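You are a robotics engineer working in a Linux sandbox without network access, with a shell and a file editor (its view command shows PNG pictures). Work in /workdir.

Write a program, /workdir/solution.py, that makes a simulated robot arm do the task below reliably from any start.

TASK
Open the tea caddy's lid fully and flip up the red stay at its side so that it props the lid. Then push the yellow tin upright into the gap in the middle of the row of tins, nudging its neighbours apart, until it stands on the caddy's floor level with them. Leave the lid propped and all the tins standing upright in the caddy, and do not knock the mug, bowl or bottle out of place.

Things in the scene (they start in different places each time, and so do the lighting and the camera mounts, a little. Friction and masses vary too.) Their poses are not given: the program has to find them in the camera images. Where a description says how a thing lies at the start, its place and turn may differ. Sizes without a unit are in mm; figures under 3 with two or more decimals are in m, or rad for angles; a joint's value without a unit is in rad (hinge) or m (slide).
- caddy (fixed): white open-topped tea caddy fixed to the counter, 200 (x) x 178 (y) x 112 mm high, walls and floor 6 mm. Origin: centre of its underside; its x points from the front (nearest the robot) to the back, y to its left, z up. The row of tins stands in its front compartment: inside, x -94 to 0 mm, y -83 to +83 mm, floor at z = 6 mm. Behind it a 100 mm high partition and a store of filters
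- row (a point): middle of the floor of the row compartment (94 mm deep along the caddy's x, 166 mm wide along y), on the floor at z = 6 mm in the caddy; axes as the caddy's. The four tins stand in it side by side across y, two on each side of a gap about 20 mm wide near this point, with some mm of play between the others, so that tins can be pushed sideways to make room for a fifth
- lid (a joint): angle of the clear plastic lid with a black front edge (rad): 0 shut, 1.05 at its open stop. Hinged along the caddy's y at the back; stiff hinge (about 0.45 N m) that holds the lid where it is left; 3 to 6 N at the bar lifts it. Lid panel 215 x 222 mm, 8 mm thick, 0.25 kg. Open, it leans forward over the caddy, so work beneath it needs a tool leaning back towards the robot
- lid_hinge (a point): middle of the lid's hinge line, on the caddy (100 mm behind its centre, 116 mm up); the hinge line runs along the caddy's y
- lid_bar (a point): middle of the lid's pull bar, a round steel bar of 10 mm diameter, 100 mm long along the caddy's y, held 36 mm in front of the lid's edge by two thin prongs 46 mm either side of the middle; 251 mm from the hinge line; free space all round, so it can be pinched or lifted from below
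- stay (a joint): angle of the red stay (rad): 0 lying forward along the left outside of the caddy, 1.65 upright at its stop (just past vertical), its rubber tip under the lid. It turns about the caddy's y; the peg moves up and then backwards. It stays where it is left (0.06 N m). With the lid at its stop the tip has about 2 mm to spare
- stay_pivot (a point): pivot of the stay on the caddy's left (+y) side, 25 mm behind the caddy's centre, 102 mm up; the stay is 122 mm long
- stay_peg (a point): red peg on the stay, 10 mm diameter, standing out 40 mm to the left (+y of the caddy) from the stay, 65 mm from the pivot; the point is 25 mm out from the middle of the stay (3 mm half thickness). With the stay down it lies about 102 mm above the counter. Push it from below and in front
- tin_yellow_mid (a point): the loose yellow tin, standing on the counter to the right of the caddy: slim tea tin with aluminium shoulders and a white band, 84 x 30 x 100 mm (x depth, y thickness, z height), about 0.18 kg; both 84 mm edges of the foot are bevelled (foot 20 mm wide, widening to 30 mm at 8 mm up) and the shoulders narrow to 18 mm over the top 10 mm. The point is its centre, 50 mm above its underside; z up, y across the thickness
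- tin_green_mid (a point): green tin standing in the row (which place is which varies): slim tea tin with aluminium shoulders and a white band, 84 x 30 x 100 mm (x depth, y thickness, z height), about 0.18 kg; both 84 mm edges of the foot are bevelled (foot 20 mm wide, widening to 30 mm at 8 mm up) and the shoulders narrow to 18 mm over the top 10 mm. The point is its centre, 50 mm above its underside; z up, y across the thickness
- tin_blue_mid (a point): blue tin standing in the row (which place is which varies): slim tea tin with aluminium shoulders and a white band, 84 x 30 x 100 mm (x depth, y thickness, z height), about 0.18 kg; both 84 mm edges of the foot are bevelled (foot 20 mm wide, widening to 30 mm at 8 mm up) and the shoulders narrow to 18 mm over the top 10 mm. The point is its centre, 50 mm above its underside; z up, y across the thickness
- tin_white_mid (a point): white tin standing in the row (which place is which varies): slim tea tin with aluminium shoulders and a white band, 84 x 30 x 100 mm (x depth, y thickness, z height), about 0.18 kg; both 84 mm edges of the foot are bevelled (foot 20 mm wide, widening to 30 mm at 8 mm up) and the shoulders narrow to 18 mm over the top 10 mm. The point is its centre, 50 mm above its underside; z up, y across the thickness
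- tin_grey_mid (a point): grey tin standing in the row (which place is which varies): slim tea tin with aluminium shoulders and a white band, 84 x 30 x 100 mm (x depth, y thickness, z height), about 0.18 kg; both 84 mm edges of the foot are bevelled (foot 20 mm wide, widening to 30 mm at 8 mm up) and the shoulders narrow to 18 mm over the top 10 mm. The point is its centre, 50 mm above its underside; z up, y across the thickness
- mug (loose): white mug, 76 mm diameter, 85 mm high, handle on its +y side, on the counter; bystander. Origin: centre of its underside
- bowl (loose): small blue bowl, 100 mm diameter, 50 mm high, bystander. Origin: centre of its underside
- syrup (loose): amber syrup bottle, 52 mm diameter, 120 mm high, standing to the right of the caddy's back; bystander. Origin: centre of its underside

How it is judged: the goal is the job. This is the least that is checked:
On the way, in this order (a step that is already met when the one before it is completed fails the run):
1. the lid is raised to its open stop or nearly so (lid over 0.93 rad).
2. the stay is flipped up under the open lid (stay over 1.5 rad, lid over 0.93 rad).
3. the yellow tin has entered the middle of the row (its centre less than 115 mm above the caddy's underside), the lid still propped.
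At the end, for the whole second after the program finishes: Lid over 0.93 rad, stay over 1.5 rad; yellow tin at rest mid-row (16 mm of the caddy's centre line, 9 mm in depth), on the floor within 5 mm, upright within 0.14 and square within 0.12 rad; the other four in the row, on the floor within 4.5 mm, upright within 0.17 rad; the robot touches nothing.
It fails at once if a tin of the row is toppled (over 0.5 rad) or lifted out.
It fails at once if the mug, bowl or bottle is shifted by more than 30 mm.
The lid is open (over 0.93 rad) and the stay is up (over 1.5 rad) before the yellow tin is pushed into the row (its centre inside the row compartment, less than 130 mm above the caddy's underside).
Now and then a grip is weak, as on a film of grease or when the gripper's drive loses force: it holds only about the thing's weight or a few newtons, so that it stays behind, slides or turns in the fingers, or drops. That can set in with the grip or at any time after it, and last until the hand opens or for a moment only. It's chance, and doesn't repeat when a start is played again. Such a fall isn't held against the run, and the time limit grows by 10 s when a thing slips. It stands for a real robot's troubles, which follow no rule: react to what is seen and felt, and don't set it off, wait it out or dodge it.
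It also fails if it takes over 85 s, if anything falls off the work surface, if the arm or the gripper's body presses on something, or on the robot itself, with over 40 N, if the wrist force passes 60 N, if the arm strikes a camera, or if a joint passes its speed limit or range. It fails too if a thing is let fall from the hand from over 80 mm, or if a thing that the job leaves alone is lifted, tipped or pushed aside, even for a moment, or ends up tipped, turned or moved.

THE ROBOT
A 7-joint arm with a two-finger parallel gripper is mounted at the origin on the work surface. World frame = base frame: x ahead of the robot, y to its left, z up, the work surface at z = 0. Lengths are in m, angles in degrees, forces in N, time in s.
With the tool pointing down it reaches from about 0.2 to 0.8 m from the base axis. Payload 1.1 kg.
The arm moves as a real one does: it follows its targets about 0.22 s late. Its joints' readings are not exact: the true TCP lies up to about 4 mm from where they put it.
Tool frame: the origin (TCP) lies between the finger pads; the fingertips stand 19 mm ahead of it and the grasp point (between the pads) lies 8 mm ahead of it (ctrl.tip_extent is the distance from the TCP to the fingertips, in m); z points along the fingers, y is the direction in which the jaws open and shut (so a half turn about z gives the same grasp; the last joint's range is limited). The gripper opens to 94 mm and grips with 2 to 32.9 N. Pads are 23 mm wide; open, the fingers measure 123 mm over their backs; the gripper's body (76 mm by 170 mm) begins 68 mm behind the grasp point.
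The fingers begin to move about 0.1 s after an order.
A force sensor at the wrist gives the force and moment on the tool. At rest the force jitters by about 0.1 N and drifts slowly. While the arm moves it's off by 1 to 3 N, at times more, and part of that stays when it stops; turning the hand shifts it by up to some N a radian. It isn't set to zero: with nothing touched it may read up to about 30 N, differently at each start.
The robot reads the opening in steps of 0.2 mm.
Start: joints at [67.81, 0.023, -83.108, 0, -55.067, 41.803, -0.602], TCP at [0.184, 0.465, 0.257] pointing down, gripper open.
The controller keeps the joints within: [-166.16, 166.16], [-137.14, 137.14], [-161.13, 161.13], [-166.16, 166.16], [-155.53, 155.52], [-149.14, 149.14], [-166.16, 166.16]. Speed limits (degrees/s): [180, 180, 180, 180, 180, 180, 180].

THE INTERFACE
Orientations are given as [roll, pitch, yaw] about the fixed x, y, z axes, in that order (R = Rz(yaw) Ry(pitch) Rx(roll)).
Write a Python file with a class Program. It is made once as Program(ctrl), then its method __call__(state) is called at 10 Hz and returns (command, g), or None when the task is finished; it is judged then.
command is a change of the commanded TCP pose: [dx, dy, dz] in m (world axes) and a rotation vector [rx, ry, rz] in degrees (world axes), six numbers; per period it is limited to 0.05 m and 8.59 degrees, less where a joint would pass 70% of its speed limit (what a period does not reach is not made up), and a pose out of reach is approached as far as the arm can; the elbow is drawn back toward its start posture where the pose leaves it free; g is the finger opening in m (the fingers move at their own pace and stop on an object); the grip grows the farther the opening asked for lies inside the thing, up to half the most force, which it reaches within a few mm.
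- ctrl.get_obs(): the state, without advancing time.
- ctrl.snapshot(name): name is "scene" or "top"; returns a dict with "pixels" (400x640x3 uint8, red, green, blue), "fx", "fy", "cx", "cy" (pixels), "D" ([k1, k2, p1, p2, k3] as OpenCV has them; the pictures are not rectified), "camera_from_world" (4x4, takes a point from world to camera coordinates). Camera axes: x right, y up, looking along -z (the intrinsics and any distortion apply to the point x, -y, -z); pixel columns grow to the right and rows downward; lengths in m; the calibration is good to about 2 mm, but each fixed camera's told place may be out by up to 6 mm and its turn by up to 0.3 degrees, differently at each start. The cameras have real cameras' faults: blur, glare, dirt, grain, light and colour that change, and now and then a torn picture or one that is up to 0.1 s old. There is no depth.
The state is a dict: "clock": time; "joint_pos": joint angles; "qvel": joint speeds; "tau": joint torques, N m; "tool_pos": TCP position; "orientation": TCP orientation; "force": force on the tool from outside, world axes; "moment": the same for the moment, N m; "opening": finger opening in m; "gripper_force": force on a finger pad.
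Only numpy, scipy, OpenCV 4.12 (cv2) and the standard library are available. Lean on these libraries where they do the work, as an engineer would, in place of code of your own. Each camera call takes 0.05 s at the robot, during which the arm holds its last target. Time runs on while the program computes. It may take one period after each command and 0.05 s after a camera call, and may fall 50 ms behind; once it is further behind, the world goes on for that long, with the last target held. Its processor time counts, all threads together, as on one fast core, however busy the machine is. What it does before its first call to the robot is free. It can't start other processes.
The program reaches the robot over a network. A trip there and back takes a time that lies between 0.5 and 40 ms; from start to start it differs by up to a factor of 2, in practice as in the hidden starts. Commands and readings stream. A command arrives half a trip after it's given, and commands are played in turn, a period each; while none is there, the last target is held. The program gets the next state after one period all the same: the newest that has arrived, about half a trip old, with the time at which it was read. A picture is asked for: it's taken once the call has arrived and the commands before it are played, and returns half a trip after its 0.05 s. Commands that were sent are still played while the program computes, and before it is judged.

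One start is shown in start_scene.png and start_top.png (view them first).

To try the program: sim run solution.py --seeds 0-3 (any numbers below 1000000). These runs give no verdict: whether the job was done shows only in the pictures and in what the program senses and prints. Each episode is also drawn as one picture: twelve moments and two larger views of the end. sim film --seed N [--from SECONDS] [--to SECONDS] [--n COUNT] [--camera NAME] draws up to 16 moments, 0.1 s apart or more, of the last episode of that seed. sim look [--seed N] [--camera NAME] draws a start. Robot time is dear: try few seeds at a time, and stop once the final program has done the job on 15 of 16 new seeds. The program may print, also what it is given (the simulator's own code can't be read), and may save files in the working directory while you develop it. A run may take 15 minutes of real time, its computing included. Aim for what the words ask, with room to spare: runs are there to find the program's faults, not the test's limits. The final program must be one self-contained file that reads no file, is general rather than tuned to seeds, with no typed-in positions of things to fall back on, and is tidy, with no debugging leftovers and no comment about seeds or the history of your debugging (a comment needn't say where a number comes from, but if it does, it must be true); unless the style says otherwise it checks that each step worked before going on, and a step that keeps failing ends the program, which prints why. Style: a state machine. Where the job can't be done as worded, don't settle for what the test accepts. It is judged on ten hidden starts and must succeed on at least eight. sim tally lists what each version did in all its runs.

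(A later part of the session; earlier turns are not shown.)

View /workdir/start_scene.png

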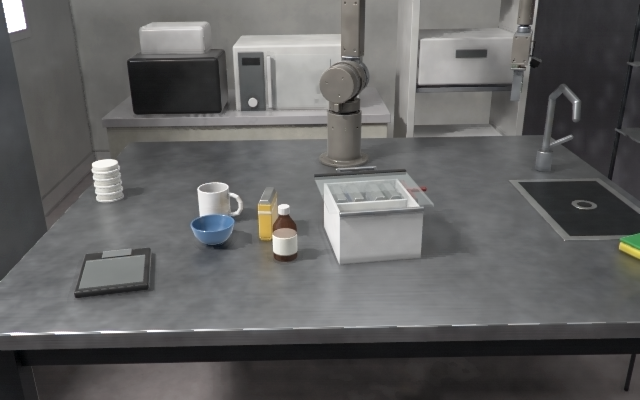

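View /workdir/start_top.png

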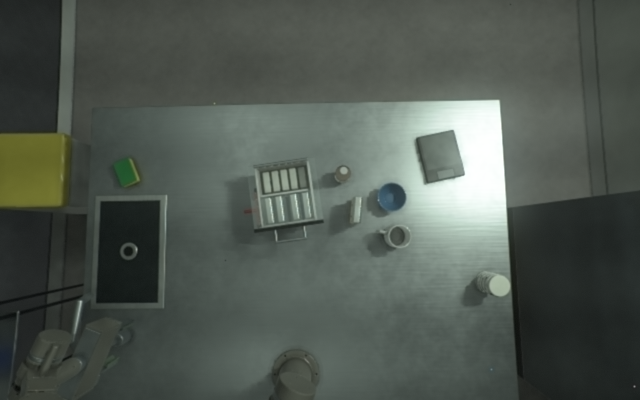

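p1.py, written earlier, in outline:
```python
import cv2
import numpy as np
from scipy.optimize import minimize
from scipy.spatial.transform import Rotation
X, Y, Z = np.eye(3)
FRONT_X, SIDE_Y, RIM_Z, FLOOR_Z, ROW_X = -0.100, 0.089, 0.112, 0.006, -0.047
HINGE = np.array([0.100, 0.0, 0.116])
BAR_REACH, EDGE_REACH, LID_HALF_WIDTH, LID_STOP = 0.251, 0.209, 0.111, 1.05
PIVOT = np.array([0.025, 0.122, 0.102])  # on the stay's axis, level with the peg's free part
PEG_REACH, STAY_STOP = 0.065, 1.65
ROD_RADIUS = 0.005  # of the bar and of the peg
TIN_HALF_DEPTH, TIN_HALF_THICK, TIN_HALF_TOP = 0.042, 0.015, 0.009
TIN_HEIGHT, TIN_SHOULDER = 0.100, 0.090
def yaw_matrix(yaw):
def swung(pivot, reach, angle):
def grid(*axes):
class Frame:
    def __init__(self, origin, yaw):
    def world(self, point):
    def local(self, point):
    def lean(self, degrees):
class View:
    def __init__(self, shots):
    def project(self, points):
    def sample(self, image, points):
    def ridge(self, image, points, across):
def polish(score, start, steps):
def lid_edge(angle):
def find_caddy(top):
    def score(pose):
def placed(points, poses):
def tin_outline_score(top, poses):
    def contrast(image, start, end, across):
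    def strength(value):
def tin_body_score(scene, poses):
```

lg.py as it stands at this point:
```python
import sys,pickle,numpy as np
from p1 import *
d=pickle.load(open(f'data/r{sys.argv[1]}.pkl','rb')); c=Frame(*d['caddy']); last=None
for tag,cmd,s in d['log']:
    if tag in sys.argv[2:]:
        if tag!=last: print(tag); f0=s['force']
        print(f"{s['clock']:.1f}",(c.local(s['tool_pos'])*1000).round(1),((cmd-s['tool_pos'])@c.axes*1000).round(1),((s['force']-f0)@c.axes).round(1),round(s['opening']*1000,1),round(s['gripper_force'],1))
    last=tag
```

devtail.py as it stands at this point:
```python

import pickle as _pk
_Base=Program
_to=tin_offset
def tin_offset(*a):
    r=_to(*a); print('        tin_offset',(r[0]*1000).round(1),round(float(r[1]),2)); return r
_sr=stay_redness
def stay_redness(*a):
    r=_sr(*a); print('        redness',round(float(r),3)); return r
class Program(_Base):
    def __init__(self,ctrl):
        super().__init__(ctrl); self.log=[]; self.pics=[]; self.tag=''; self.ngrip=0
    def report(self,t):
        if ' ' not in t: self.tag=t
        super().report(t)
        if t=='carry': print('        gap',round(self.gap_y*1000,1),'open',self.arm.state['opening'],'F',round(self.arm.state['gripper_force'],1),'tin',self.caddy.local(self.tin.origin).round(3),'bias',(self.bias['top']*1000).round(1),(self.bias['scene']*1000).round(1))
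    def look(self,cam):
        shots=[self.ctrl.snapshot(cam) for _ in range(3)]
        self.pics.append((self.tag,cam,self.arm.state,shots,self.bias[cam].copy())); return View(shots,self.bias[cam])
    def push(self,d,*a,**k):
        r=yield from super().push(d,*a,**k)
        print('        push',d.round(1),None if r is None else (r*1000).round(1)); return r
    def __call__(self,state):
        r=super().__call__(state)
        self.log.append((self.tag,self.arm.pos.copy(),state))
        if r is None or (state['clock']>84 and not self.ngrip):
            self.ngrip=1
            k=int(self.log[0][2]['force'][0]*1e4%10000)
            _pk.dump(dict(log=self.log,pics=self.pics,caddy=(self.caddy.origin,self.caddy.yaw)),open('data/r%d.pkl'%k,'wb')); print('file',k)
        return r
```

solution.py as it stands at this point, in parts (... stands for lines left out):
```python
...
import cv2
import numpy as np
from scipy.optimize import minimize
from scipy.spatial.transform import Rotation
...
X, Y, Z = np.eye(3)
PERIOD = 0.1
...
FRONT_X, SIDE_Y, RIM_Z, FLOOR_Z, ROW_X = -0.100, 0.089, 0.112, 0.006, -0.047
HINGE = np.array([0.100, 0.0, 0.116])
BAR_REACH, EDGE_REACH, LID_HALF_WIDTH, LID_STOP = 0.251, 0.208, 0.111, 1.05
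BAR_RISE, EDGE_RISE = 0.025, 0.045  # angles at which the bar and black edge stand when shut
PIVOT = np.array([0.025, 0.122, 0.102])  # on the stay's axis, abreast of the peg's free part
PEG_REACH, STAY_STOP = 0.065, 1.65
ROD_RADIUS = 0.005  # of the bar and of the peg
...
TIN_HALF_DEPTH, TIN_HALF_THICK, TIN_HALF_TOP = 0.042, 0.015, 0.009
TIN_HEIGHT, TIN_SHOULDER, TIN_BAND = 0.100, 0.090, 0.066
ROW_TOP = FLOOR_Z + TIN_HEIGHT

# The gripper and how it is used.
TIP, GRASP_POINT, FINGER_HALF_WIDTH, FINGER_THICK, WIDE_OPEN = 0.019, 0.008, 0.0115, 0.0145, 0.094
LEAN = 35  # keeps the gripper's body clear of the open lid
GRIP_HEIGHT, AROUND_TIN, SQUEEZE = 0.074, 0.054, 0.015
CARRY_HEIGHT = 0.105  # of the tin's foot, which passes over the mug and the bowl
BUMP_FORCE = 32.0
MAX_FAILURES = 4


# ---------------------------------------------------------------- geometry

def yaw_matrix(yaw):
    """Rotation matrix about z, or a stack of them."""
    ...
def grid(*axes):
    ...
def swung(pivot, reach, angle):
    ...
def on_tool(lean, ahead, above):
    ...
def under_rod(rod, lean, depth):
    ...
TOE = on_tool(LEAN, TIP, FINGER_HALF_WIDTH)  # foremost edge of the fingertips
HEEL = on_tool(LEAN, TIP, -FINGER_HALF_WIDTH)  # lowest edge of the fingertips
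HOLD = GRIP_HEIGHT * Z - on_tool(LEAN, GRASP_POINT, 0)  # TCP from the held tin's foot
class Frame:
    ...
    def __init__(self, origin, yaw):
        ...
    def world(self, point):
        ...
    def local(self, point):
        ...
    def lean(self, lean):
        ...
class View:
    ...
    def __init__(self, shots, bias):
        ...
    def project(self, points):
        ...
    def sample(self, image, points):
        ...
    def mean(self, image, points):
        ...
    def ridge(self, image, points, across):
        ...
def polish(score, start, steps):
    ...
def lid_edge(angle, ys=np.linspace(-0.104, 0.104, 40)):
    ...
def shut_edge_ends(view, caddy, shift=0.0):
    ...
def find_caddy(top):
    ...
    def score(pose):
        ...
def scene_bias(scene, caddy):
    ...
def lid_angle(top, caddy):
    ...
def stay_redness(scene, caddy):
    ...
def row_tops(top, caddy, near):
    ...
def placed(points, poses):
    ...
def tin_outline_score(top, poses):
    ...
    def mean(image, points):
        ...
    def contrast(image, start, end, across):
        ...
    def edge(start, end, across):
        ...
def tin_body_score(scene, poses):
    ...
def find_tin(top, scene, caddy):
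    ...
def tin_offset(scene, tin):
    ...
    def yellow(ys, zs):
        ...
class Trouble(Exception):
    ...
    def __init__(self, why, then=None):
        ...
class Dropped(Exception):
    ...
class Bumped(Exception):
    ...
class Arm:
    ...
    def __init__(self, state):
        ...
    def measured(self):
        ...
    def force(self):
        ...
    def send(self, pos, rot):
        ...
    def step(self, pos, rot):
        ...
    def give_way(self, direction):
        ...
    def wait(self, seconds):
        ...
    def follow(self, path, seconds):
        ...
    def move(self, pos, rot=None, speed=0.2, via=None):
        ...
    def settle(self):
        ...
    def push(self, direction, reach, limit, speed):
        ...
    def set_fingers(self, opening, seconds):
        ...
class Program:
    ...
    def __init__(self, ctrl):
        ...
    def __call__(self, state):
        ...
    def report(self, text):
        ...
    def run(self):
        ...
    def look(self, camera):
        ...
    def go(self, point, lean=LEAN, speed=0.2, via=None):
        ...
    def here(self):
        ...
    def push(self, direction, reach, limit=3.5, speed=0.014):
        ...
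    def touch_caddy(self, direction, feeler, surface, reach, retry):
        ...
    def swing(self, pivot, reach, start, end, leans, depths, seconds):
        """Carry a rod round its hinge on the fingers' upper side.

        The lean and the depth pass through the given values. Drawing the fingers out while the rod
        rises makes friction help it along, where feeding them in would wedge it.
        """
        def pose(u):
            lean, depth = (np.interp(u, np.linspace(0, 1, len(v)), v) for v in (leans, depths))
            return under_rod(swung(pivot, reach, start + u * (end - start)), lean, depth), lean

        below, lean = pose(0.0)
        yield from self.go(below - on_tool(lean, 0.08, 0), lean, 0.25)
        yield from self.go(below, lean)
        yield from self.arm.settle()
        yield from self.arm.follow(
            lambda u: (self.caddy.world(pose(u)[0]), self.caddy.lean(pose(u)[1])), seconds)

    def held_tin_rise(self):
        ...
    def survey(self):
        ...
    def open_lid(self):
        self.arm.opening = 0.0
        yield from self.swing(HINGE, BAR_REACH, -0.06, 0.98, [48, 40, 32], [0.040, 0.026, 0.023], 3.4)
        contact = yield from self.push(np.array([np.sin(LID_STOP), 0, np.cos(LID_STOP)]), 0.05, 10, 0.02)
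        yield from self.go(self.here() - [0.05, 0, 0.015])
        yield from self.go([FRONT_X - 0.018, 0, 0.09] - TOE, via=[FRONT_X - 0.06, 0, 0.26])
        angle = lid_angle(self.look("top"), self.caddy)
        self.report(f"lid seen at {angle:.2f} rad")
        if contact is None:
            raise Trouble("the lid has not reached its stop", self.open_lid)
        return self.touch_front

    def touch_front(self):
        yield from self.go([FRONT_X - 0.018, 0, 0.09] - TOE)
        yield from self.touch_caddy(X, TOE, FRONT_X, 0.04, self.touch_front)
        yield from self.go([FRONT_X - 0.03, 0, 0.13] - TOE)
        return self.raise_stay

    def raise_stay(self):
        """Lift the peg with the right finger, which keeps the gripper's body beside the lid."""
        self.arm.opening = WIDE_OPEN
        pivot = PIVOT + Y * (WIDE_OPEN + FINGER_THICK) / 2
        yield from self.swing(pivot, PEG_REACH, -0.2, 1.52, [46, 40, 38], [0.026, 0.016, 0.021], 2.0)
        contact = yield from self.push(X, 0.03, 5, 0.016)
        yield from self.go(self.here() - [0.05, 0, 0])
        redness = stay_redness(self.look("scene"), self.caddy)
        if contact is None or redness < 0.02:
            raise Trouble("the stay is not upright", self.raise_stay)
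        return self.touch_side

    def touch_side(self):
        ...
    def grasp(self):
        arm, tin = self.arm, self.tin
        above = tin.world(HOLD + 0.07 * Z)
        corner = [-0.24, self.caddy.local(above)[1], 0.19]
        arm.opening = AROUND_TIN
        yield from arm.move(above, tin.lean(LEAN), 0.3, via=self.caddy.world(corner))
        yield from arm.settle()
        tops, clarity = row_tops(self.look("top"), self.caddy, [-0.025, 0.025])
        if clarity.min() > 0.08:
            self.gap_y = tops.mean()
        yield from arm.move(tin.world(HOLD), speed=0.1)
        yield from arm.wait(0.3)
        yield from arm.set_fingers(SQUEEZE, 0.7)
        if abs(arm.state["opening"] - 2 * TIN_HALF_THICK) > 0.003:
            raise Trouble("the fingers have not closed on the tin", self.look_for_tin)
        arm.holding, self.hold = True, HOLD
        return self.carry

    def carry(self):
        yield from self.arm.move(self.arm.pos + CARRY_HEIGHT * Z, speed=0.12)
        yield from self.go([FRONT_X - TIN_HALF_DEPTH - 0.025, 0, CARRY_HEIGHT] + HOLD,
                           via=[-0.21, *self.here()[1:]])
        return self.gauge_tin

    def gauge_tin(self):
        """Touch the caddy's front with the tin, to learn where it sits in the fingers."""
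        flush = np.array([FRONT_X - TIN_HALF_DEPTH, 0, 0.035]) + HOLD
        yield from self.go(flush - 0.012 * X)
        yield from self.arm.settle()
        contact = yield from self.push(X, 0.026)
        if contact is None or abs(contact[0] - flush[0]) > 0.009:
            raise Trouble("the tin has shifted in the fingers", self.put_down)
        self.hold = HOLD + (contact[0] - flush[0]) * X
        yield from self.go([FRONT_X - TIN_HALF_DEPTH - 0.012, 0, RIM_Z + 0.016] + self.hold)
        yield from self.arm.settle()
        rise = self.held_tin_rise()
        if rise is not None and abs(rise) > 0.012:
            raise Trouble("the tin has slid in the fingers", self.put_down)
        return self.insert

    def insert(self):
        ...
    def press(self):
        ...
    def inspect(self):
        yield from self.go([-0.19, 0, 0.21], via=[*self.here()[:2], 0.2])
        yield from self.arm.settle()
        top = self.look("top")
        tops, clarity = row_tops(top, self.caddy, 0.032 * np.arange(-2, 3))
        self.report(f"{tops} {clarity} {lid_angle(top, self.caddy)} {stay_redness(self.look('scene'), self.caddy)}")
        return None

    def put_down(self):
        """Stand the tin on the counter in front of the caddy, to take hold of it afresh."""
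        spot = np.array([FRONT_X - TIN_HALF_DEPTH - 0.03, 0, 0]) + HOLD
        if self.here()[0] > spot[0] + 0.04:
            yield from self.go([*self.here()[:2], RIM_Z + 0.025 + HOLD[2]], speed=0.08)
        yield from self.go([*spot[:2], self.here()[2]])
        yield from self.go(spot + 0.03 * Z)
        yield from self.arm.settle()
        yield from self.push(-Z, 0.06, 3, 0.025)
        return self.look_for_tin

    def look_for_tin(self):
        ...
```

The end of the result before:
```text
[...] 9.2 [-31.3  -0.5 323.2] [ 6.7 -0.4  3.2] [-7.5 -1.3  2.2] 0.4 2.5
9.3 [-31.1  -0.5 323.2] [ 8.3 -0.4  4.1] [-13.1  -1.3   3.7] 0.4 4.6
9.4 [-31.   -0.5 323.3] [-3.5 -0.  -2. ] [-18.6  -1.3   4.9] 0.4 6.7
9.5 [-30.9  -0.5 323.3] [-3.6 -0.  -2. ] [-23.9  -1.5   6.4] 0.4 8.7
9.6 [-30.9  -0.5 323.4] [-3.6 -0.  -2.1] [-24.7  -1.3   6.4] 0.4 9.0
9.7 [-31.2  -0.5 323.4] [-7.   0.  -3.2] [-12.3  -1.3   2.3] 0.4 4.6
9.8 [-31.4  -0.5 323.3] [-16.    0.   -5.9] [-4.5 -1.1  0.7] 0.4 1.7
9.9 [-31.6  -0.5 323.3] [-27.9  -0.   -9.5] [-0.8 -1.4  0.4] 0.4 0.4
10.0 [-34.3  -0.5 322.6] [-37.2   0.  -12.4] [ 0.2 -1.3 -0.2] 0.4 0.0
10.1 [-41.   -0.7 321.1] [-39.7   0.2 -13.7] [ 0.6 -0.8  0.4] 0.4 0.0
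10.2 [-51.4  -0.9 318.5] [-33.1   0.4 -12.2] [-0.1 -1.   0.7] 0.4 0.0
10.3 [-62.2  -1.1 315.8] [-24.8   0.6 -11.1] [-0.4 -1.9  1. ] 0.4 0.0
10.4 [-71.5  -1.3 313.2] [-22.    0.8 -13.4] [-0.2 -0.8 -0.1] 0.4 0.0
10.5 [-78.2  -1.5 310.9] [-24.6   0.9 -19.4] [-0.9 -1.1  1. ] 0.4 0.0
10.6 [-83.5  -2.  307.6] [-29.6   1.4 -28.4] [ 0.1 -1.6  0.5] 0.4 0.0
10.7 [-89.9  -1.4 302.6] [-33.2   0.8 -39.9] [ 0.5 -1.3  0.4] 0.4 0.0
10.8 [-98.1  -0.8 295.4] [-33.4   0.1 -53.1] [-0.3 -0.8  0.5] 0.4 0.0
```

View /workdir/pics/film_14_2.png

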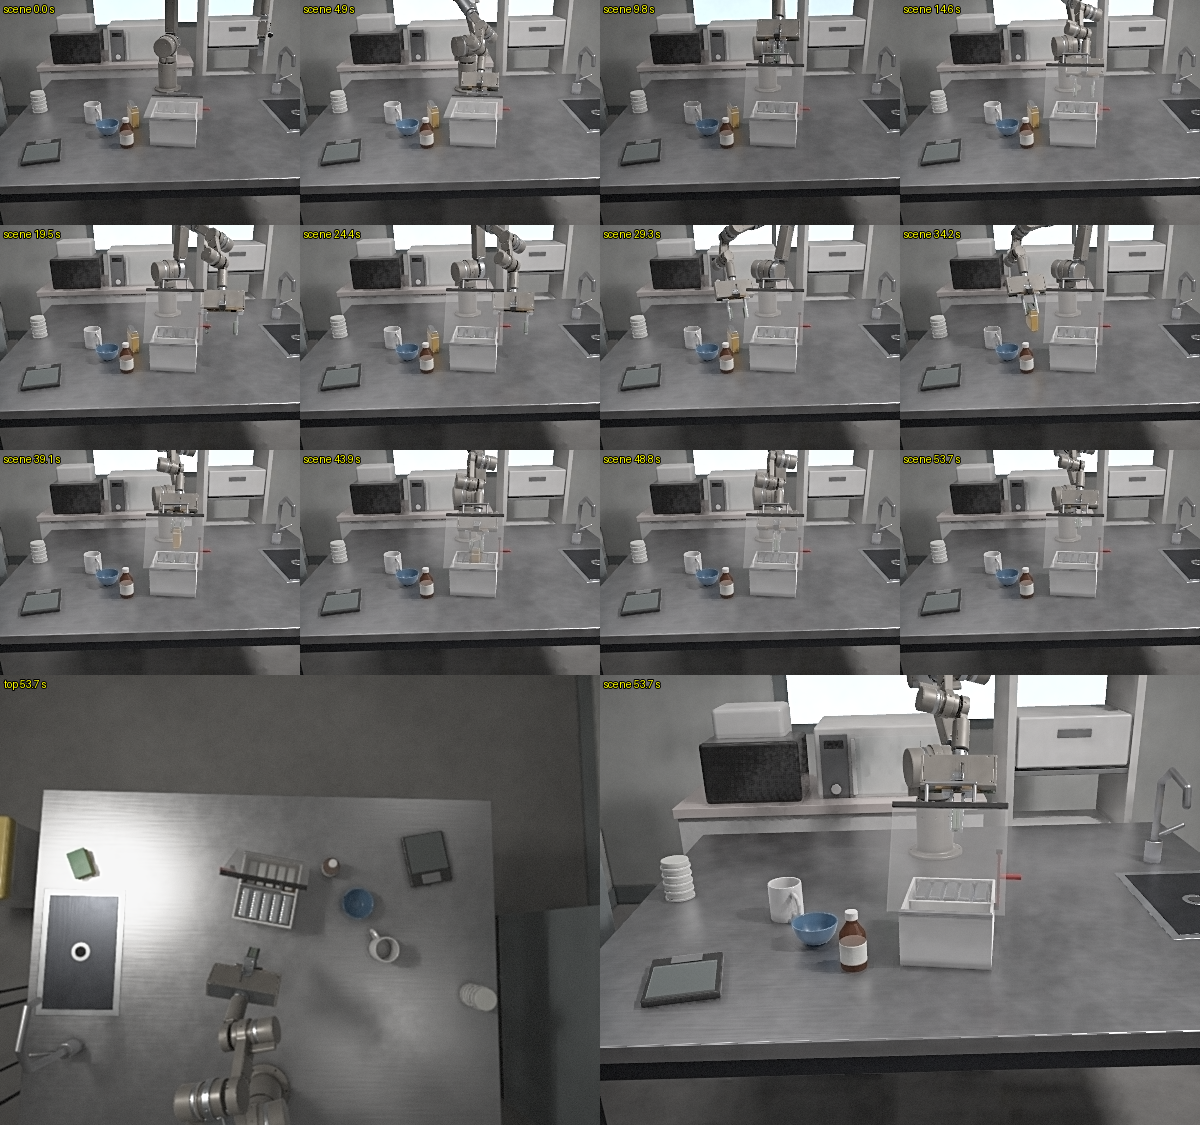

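```bash
cd /workdir; sed -i 's/^from p1 import \*/from solution import *\nnp.set_printoptions(suppress=True,linewidth=200)/' lg.py; python3 lg.py 1958 raise_stay | head -50; python3 - <<'E'
import pickle,numpy as np
np.set_printoptions(suppress=True,linewidth=200)
d=pickle.load(open('data/r8193.pkl','rb'))
for tag,cmd,s in d['log'][::2]:
    if tag in('grasp','carry'): print(round(s['clock'],1),s['tool_pos'].round(3),s['joint_pos'].round(),s['qvel'].round())
E
```

```text
raise_stay
14.9 [-138.6   -1.7  124.9] [-10.7   4.9  12.9] [0. 0. 0.] 0.4 0.0
15.0 [-143.7   -2.1  131.7] [-2.5 16.6  5.4] [-0.1  0.5 -0.1] 0.4 0.0
15.1 [-146.9   -1.1  135.7] [ 5.3 32.5  0.4] [-0.2 -0.6  0.1] 6.0 0.0
15.2 [-147.5    3.4  137.7] [11.5 48.7 -2.9] [0.6 0.2 0.8] 24.1 0.0
15.3 [-147.7   10.5  137.8] [18.  64.8 -4.5] [-1.1 -0.6 -0.4] 44.4 0.0
15.4 [-143.9   22.5  139.2] [20.7 76.7 -7.3] [0.9 0.6 0.2] 64.7 0.0
15.5 [-138.7   38.8  138.7] [21.7 83.6 -8.3] [ 0.1  0.4 -0.2] 85.0 0.0
15.6 [-132.    58.7  137.8] [20.7 84.6 -8.7] [ 0.1 -0.  -0.7] 92.9 0.0
15.7 [-125.6   80.3  136.4] [18.7 79.8 -8.4] [ 1.3  0.6 -0.1] 93.9 0.0
15.8 [-119.1  102.8  135.1] [15.3 68.5 -7.8] [ 0.7  0.3 -0.5] 93.9 0.0
15.9 [-114.3  123.8  131.9] [11.6 51.6 -4.9] [ 0.6  0.1 -0.2] 94.1 0.0
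16.0 [-111.5  141.5  127.3] [12.  33.9 -3.4] [ 0.8 -0.7 -0.9] 94.1 0.0
16.1 [-109.9  146.4  124.9] [18.6 29.  -8.9] [-16.8 -13.5  15.5] 94.1 11.4
16.2 [-106.6  159.1  124.7] [ 26.5  16.3 -19.6] [ 0.8 -0.4  0.1] 94.1 0.4
16.3 [-102.4  169.1  123.3] [ 34.7   6.3 -30. ] [0.2 0.1 0.3] 94.1 0.0
16.4 [-96.6 174.6 118.5] [ 40.1   0.8 -36. ] [-0.6  0.   0.8] 94.1 0.0
16.5 [-88.1 177.4 110.3] [ 39.8  -2.  -35.8] [-0.4  0.2 -0.2] 94.1 0.0
16.6 [-77.6 178.  100.2] [ 32.5  -2.5 -28.7] [0.1 0.3 0.7] 94.1 0.0
16.7 [-67.1 177.9  89.7] [ 22.   -2.5 -18.2] [ 0.2 -0.   0.5] 94.1 0.0
16.8 [-58.8 177.7  80.7] [13.6 -2.3 -9.3] [ 0.7  0.2 -0.6] 94.1 0.0
16.9 [-53.3 177.6  75.1] [ 8.2 -2.2 -3.6] [ 0.3  1.1 -1. ] 94.1 0.0
17.0 [-49.5 177.4  73.4] [ 4.4 -1.9 -1.9] [0.2 0.6 0.1] 94.1 0.0
17.1 [-47.1 176.8  73.1] [ 2.  -1.4 -1.6] [0.1 0.5 0.2] 94.1 0.0
17.2 [-45.9 176.7  73.1] [ 0.5 -1.3 -0.8] [ 0.2  0.6 -0.2] 94.1 0.0
17.3 [-45.2 177.2  73. ] [-0.9 -1.7  1.7] [ 0.2  0.  -0.4] 94.1 0.0
17.4 [-44.9 177.4  73.1] [-2.2 -2.   5.4] [ 0.2  0.2 -0.1] 94.1 0.0
17.5 [-44.4 176.1  73.8] [-3.6 -0.7  9.7] [ 0.3  0.2 -0.1] 94.1 0.0
17.6 [-45.7 175.3  73. ] [-3.2  0.1 16.6] [-0.2  0.6  0. ] 94.1 0.0
17.7 [-47.3 174.7  74. ] [-1.9  0.7 22.7] [ 0.3 -0.2 -0.1] 94.1 0.0
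17.8 [-48.1 175.2  78.4] [-0.8  0.3 26. ] [ 0.8  0.7 -0.1] 94.1 0.0
17.9 [-48.5 175.3  84.1] [ 0.7  0.1 28.4] [-0.4  0.7 -0.3] 94.1 0.0
18.0 [-48.7 175.8  90.6] [ 3.  -0.4 30.1] [ 0.3  0.5 -1.8] 94.1 0.5
18.1 [-48.9 175.7  97.3] [ 6.1 -0.3 31.5] [-0.4  1.1 -1.9] 94.1 0.5
18.2 [-48.  175.7 104.9] [ 9.9 -0.3 30.6] [ 0.8 -0.1 -1.7] 94.1 0.5
18.3 [-46.4 175.6 112.9] [14.2 -0.2 27.8] [ 0.1  1.2 -1.7] 94.1 0.5
18.4 [-43.8 175.6 121.1] [18.  -0.2 23.8] [-0.6  0.8 -1.7] 94.1 0.6
18.5 [-39.5 175.9 130.9] [20.4 -0.5 17.4] [-0.4  0.4 -1.4] 94.1 0.6
18.6 [-34.2 176.1 138.9] [21.5 -0.7 12. ] [-0.  -0.1 -1.5] 94.1 0.6
18.7 [-28.5 176.1 144.1] [21.9 -0.7  8.4] [-2.3  0.3  0. ] 94.1 0.7
18.8 [-22.2 176.2 148. ] [21.1 -0.8  5.6] [-1.8  0.2 -0. ] 94.1 0.6
18.9 [-16.1 175.9 150.4] [19.6 -0.5  3.7] [-1.6  1.2  0. ] 94.1 0.6
19.0 [-10.4 175.3 151.8] [17.4  0.1  2.5] [-1.3  1.   0.6] 94.1 0.5
19.1 [ -5.1 174.8 152.7] [14.2  0.6  1.6] [-1.   0.3  0.2] 94.1 0.5
19.2 [  0.2 174.9 153.8] [9.8 0.5 0.5] [-1.2 -0.3  0.2] 94.1 0.4
19.3 [  4.3 175.1 154.4] [ 7.2  0.3 -0.1] [-1.2 -0.1  0.4] 94.1 0.4
19.4 [  7.2 175.2 154.7] [ 5.9  0.2 -0.4] [-1.  -0.3  0.1] 94.1 0.4
19.5 [  9.  175.3 154.8] [ 5.7  0.1 -0.5] [-0.8 -0.3 -0.1] 94.1 0.4
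19.6 [ 10.7 175.4 155. ] [ 5.7 -0.  -0.7] [-0.7 -0.2  0.1] 94.1 0.4
19.7 [ 12.3 175.5 155. ] [ 5.6 -0.1 -0.7] [-0.7 -0.1  0.1] 94.1 0.4
27.6 [0.517 0.123 0.196] [  27.  -20. -117.  -25.  -45.   11.   46.] [  6. -32. -20.   1. -14.  -0.  -0.]
27.8 [0.494 0.116 0.198] [  28.  -25. -120.  -25.  -47.   11.   46.] [ -0. -16. -10.   2.  -7.  -0.  -6.]
28.0 [0.478 0.103 0.197] [  27.  -29. -122.  -23.  -48.   10.   42.] [-23. -29. -16.  20. -11. -12. -42.]
28.2 [0.458 0.06  0.195] [  18.  -36. -126.  -16.  -51.    7.   28.] [-63. -39. -19.  51. -18. -18. -96.]
28.4 [0.437 0.006 0.192] [   3.  -42. -129.   -4.  -55.    4.    6.] [ -85.  -20.  -10.   67.  -13.   -6. -120.]
28.6 [ 0.426 -0.044  0.187] [ -15.  -43. -130.   10.  -56.    5.  -18.] [ -87.    3.   -1.   66.    0.   13. -123.]
28.8 [ 0.424 -0.09   0.177] [ -30.  -39. -129.   21.  -55.    8.  -40.] [-57.  34.  10.  43.  15.  20. -92.]
29.0 [ 0.439 -0.126  0.17 ] [ -37.  -32. -126.   27.  -51.   12.  -55.] [-21.  43.  19.  22.  17.  15. -54.]
29.2 [ 0.462 -0.147  0.163] [ -39.  -24. -122.   31.  -48.   14.  -63.] [ -3.  35.  19.  10.  13.   8. -27.]
29.4 [ 0.48  -0.158  0.156] [ -39.  -18. -119.   32.  -46.   15.  -66.] [ -0.  18.  11.   4.   7.   3. -10.]
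29.6 [ 0.488 -0.163  0.153] [ -39.  -16. -118.   32.  -45.   15.  -67.] [ 0.  5.  3.  1.  2.  1. -2.]
29.8 [ 0.49  -0.163  0.152] [ -39.  -15. -118.   32.  -45.   15.  -68.] [ 1.  1.  1.  0.  0.  0. -0.]
30.0 [ 0.491 -0.162  0.152] [ -39.  -15. -118.   32.  -45.   15.  -68.] [ 0.  1.  0.  0.  0.  0. -0.]
30.2 [ 0.491 -0.162  0.152] [ -39.  -15. -118.   33.  -45.   15.  -68.] [-0.  0.  0. -0.  0.  0.  0.]
30.4 [ 0.492 -0.162  0.152] [ -39.  -15. -118.   33.  -45.   15.  -68.] [ 0.  1.  1.  1.  0. -0. -4.]
30.6 [ 0.492 -0.167  0.152] [ -40.  -14. -117.   33.  -45.   16.  -70.] [-11.   6.   4.   5.   0.   5. -14.]
30.8 [ 0.489 -0.179  0.152] [ -42.  -13. -116.   34.  -45.   17.  -72.] [-6.  3.  2.  2. -0.  2. -7.]
31.0 [ 0.487 -0.183  0.152] [ -43.  -13. -116.   34.  -45.   17.  -73.] [-1.  0.  0.  1. -1.  0. -1.]
31.5 [ 0.487 -0.183  0.152] [ -43.  -13. -116.   34.  -46.   17.  -73.] [ 0.  0. -0.  0. -0.  0. -0.]
31.7 [ 0.488 -0.183  0.15 ] [ -43.  -13. -116.   34.  -46.   17.  -73.] [-0.  4.  0.  2. -0. -4. -5.]
31.9 [ 0.489 -0.184  0.132] [ -43.  -11. -117.   35.  -45.   16.  -75.] [ -0.  10. -10.   6.   7.  -8. -12.]
32.1 [ 0.487 -0.182  0.104] [ -43.   -9. -119.   37.  -43.   14.  -78.] [ -0.  11.  -8.   7.   7.  -7. -12.]
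32.3 [ 0.487 -0.182  0.086] [ -43.   -8. -120.   38.  -42.   13.  -80.] [-0.  4. -2.  3.  3. -3. -5.]
32.5 [ 0.487 -0.183  0.083] [ -43.   -7. -120.   38.  -42.   13.  -80.] [-0.  0. -0.  0.  0. -1. -1.]
32.7 [ 0.487 -0.183  0.082] [ -43.   -7. -120.   38.  -42.   13.  -80.] [-0.  0.  1. -1. -4. -1.  5.]
32.9 [ 0.487 -0.183  0.082] [ -43.   -7. -120.   38.  -42.   13.  -80.] [-0.  0.  0.  0.  0. -1.  0.]
33.1 [ 0.488 -0.183  0.082] [ -43.   -7. -120.   38.  -42.   13.  -80.] [-0.  0. -0.  0. -0. -0. -0.]
33.3 [ 0.488 -0.183  0.082] [ -43.   -7. -120.   38.  -42.   13.  -80.] [-0. -0.  0.  0. -1. -0. -0.]
33.5 [ 0.484 -0.179  0.084] [ -43.   -8. -120.   38.  -43.   13.  -79.] [-0. -8.  4. -8. -8.  6. 11.]
33.7 [ 0.486 -0.182  0.115] [ -43.  -10. -118.   36.  -44.   15.  -76.] [  0. -14.  12.  -8.  -9.   9.  15.]
33.9 [ 0.487 -0.184  0.15 ] [ -43.  -13. -116.   34.  -46.   16.  -73.] [  0. -10.  12.  -7.  -8.   9.  14.]
34.1 [ 0.487 -0.184  0.176] [ -43.  -14. -114.   33.  -47.   18.  -71.] [ 0. -5.  7. -3. -4.  5.  8.]
34.3 [ 0.485 -0.183  0.186] [ -43.  -15. -114.   33.  -48.   18.  -70.] [-0. -8. -0. -2. -4.  0.  6.]
34.5 [ 0.473 -0.178  0.19 ] [ -43.  -18. -116.   33.  -49.   18.  -68.] [ -3. -23. -18.  -4.  -7.  -6.  14.]
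34.7 [ 0.452 -0.168  0.19 ] [ -43.  -24. -120.   31.  -51.   16.  -64.] [ -0. -35. -23. -10. -11. -12.  29.]
34.9 [ 0.432 -0.15   0.191] [ -41.  -32. -124.   28.  -53.   13.  -56.] [ 23. -40. -22. -21. -13. -19.  56.]
35.1 [ 0.421 -0.116  0.19 ] [ -34.  -39. -128.   22.  -56.    8.  -41.] [ 56. -30. -13. -43. -11. -25.  92.]
35.3 [ 0.421 -0.075  0.188] [ -20.  -43. -130.   11.  -57.    4.  -19.] [ 81.  -7.  -2. -64.  -4. -17. 118.]
35.5 [ 0.426 -0.033  0.185] [  -4.  -43. -130.   -2.  -57.    2.    4.] [ 74.   9.  -0. -59.   2.   0. 104.]
```

```bash
cd /workdir; python3 - <<'E'
s=open('solution.py').read()
def rep(a,b):
    global s
    assert a in s,a
    s=s.replace(a,b)
rep('''        yield from self.go(below - on_tool(lean, 0.08, 0), lean, 0.25)
        yield from self.go(below, lean)
''','''        entry = below - on_tool(lean, 0.08, 0)
        yield from self.go(entry, lean, 0.22, via=[min(entry[0], FRONT_X - 0.09), *entry[1:]])
        yield from self.go(below, lean)
''')
rep('''        yield from self.go([FRONT_X - 0.03, 0, 0.13] - TOE)
''','''        yield from self.go([FRONT_X - 0.05, 0, 0.125] - TOE)
''')
rep("-0.06, 0.98, [48, 40, 32]","-0.06, 1.02, [48, 40, 32]")
rep('''        contact = yield from self.push(np.array([np.sin(LID_STOP), 0, np.cos(LID_STOP)]), 0.05, 10, 0.02)
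''','''        onward = np.array([np.sin(LID_STOP), 0, np.cos(LID_STOP)])
        contact = yield from self.push(onward, 0.035, limit=9)
''')
rep('''        self.report(f"lid seen at {angle:.2f} rad")
        if contact is None:
            raise Trouble("the lid has not reached its stop", self.open_lid)
''','''        if contact is None or angle < LID_OPEN:
            raise Trouble(f"the lid is not at its stop (seen at {angle:.2f} rad)", self.open_lid)
''')
rep("BUMP_FORCE = 32.0","BUMP_FORCE = 32.0\nLID_OPEN, STAY_SEEN = 0.97, 0.02  # least lid angle and redness that pass as propped")
rep("redness < 0.02","redness < STAY_SEEN")
rep('''        corner = [-0.24, self.caddy.local(above)[1], 0.19]''','''        corner = [-0.19, self.caddy.local(above)[1], 0.19]''')
rep("tin.lean(LEAN), 0.3, via","tin.lean(LEAN), 0.16, via")
rep('''CARRY_HEIGHT] + HOLD,
                           via=[-0.21,''','''CARRY_HEIGHT] + HOLD,
                           speed=0.15, via=[-0.2,''')
rep('''        if contact is None or abs(contact[0] - flush[0]) > 0.009:
            raise Trouble("the tin has shifted in the fingers", self.put_down)
        self.hold = HOLD + (contact[0] - flush[0]) * X
''','''        shift = (self.here() if contact is None else contact)[0] - flush[0]
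        self.hold = HOLD + shift * X
        if abs(shift) > 0.009:
            raise Trouble("the tin has shifted in the fingers", self.put_down)
''')
rep('''        yield from self.push(-Z, 0.06, 3, 0.025)
        return self.look_for_tin
''','''        yield from self.push(-Z, 0.06, 3, 0.02)
        self.tin = Frame(self.caddy.world((spot - self.hold) * [1, 1, 0]), self.caddy.yaw)
        yield from self.arm.set_fingers(AROUND_TIN, 0.5)
        return self.grasp
''')
rep('''        tops, clarity = row_tops(top, self.caddy, 0.032 * np.arange(-2, 3))
        self.report(f"{tops} {clarity} {lid_angle(top, self.caddy)} {stay_redness(self.look('scene'), self.caddy)}")
        return None
''','''        _, clarity = row_tops(top, self.caddy, 0.032 * np.arange(-2, 3))
        if clarity.min() < 0.1:
            raise Trouble("five tins are not seen in the row", self.inspect)
        if (lid_angle(top, self.caddy) < LID_OPEN
                or stay_redness(self.look("scene"), self.caddy) < STAY_SEEN):
            raise Trouble("the lid is not seen propped", self.inspect)
        return None
''')
open('solution.py','w').write(s)
t=open('devtail.py').read()
t=t.replace("class Program(_Base)","""_la=lid_angle
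def lid_angle(*a):
    r=_la(*a); print('        lid',round(float(r),2)); return r
_rt=row_tops
def row_tops(*a):
    r=_rt(*a); print('        tops',(r[0]*1000).round(1),r[1].round(2)); return r
np.set_printoptions(suppress=True)
class Program(_Base)""")
open('devtail.py','w').write(t)
E
cat > cmp.py <<'E'
import sys,re
for l in sys.stdin:
    if l.startswith('seed') and 'drawn' in l: continue
    if l.startswith('seed'): print('\n'+l.strip(),end=' ')
    else: print(re.sub(r'\s+',' ',l.strip()).replace('peaks (forces smoothed over 0.04 s; joint_speed as a share of its limit):','').replace('printed:','\n'),end=' | ')
E
cat solution.py devtail.py > dev.py; sim run dev.py --seeds 5-10 | python3 cmp.py
```

```text

seed 5: ran (42.75 s, 0.33 s of it while the program computed)  {'wrist_N': 21.21, 'joint_speed': 0.44} | 
 | 0.0 s survey | 0.1 s open_lid | push [0.9 0. 0.5] [-31.9 0.2 324.9] | lid 1.04 | 11.5 s touch_front | push [1. 0. 0.] [-120.9 0.2 99.6] | 14.8 s raise_stay | push [1. 0. 0.] [ 19.2 176.6 154.8] | redness 0.009 | 21.2 s the stay is not upright; going on with raise_stay | 21.2 s raise_stay | push [1. 0. 0.] [ 19.1 176.3 154.7] | redness -0.005 | 27.9 s the stay is not upright; going on with raise_stay | 27.9 s raise_stay | push [1. 0. 0.] [ 19.1 176.3 154.7] | redness -0.002 | 34.5 s the stay is not upright; going on with raise_stay | 34.5 s raise_stay | push [1. 0. 0.] [ 19.1 176.3 154.7] | redness 0.002 | 41.2 s giving up in raise_stay: the stay is not upright | file 693 | 
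seed 6: ran (57.92 s, 0.31 s of it while the program computed)  {'wrist_N': 17.78, 'joint_speed': 0.48} | 
 | 0.0 s survey | 0.1 s open_lid | push [0.9 0. 0.5] [-30.2 0.2 325.8] | lid 1.07 | 11.4 s touch_front | push [1. 0. 0.] [-118.3 0.2 99.3] | 14.8 s raise_stay | push [1. 0. 0.] [ 19.8 176.5 155.2] | redness 0.08 | 21.2 s touch_side | push [-0. -1. -0.] [-61.3 150.9 120.4] | push [-0. -0. -1.] [-61. 142.8 135.3] | 28.0 s grasp | tops [-26.5 27. ] [0.78 0.75] | 34.9 s carry | gap 0.3 open 0.029949 F 16.4 tin [-0.132 -0.518 0. ] bias [-2. -0.3 -1.1] [-2. -0.3 2.9] | 39.7 s gauge_tin | push [1. 0. 0.] [-144.9 -0.1 115.2] | tin_offset [-4. 0.] 0.1 | 43.8 s insert | push [-0. -0. -1.] None | tin_offset [ 0. -1.] 0.1 | 49.7 s press | push [-0. -0. -1.] [-46.3 1.1 127.8] | 54.4 s inspect | tops [-61.5 -31.5 0.5 30.5 60.5] [0.7 0.57 0.56 0.54 0.66] | lid 1.07 | redness 0.069 | 56.1 s done | file 5655 | 
seed 7: ran (59.5 s, 0.38 s of it while the program computed)  {'wrist_N': 19.37, 'joint_speed': 0.52} | 
 | 0.0 s survey | 0.1 s open_lid | push [0.9 0. 0.5] [-30. 0.2 325.9] | lid 1.03 | 11.4 s touch_front | push [1. 0. 0.] [-118. 0.3 99.6] | 14.8 s raise_stay | push [1. 0. 0.] [ 19.7 176.6 155.3] | redness 0.134 | 21.2 s touch_side | push [-0. -1. -0.] [-61.3 151.2 120.3] | push [-0. -0. -1.] [-61.2 142.9 135.4] | 28.0 s grasp | tops [-25.5 24.5] [1.07 0.85] | 35.6 s carry | gap -0.5 open 0.029949 F 16.4 tin [ 0.025 -0.473 0. ] bias [-2.3 -0.4 -1.3] [-2.3 11.6 3.7] | 41.2 s gauge_tin | push [1. 0. 0.] [-144.6 0.1 115.6] | tin_offset [-6. 3.] 0.12 | 45.3 s insert | push [-0. -0. -1.] None | tin_offset [-5. 2.] 0.18 | 51.3 s press | push [-0. -0. -1.] [-46.9 0.5 127.7] | 56.0 s inspect | tops [-60.5 -30.5 2. 32. 62. ] [1.02 0.99 1.01 0.92 0.86] | lid 1.03 | redness 0.129 | 57.7 s done | file 3010 | 
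seed 8: ran (54.48 s, 0.3 s of it while the program computed)  {'wrist_N': 19.97, 'joint_speed': 0.5} | 
 | 0.0 s survey | 0.1 s open_lid | push [0.9 0. 0.5] [-32.7 0.4 324.4] | lid 1.04 | 11.4 s touch_front | push [1. 0. 0.] [-121.8 -0.6 99. ] | 14.7 s raise_stay | push [1. 0. 0.] [ 19.2 176.5 154.8] | redness 0.197 | 21.1 s touch_side | push [-0. -1. -0.] [-61. 151.3 120.3] | push [-0. -0. -1.] [-61.1 142.7 135.2] | 27.9 s grasp | tops [-24.5 23.5] [0.95 0.62] | 33.1 s carry | gap -0.5 open 0.029949 F 16.4 tin [-0.147 -0.275 0. ] bias [ 1.6 -0.6 -1. ] [ 1.6 6.4 -6. ] | 36.2 s gauge_tin | push [1. 0. 0.] [-147.2 0.4 114.7] | tin_offset [-4. 2.] 0.2 | 40.2 s insert | push [-0. -0. -1.] None | tin_offset [-4. 1.] 0.19 | 46.2 s press | push [-0. -0. -1.] [-45.9 -0.2 128.7] | 50.9 s inspect | tops [-62.5 -33. -3. 26.5 61.5] [0.84 0.75 0.76 0.73 0.68] | lid 1.05 | redness 0.166 | 52.6 s done | file 9063 | 
seed 9: ran (56.15 s, 0.32 s of it while the program computed)  {'wrist_N': 20.86, 'joint_speed': 0.5} | 
 | 0.0 s survey | 0.1 s open_lid | push [0.9 0. 0.5] [-37.7 0.3 321.4] | lid 1.04 | 11.0 s touch_front | push [1. 0. 0.] [-128.7 0. 98.7] | 13.7 s raise_stay | push [1. 0. 0.] [ 19.6 176.5 154.9] | redness 0.079 | 20.1 s touch_side | push [-0. -1. -0.] [-61.2 147.5 120.3] | push [-0. -0. -1.] [-61. 142.7 135.1] | 27.1 s grasp | tops [-22. 27.5] [0.81 0.71] | 33.6 s carry | gap 2.8 open 0.029949 F 16.4 tin [-0.074 -0.415 0. ] bias [ 8.1 3.9 -1. ] [8.1 3.9 6. ] | 38.1 s gauge_tin | push [1. 0. 0.] [-148.4 0.4 114.5] | tin_offset [-3. 0.] 0.1 | 42.0 s insert | push [-0. -0. -1.] None | tin_offset [-3. 1.] 0.14 | 48.0 s press | push [-0. -0. -1.] [-45.5 3.1 128.7] | 52.7 s inspect | tops [-57.5 -27. 4. 34. 64.5] [0.64 0.71 0.65 0.68 0.8 ] | lid 1.04 | redness 0.078 | 54.4 s done | file 5765 | 
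seed 10: ran (54.78 s, 0.31 s of it while the program computed)  {'wrist_N': 20.36, 'joint_speed': 0.45} | 
 | 0.0 s survey | 0.1 s open_lid | push [0.9 0. 0.5] [-32.9 0.2 324.4] | lid 1.06 | 11.4 s touch_front | push [1. 0. 0.] [-121.9 0.1 99. ] | 14.7 s raise_stay | push [1. 0. 0.] [ 19.3 176.6 154.9] | redness 0.058 | 21.1 s touch_side | push [-0. -1. -0.] [-61.3 148.6 120.3] | push [-0. -0. -1.] [-61.2 142.8 135.4] | 28.0 s grasp | tops [-23. 24.5] [0.89 0.67] | 33.4 s carry | gap 0.8 open 0.029949 F 16.4 tin [-0.121 -0.277 0. ] bias [ 1.9 1.6 -1.2] [1.9 6.6 6.8] | 36.6 s gauge_tin | push [1. 0. 0.] [-148.3 -0.4 114.8] | tin_offset [ 1. -6.] 0.15 | 40.5 s insert | push [-0. -0. -1.] None | tin_offset [ 0. -7.] 0.13 | 46.6 s press | push [-0. -0. -1.] [-46.1 1.7 128.6] | 51.3 s inspect | tops [-63. -34. -3.5 27.5 61.5] [0.63 0.74 0.8 0.72 0.67] | lid 1.06 | redness 0.055 | 53.0 s done | file 5599 | 6 run |
```

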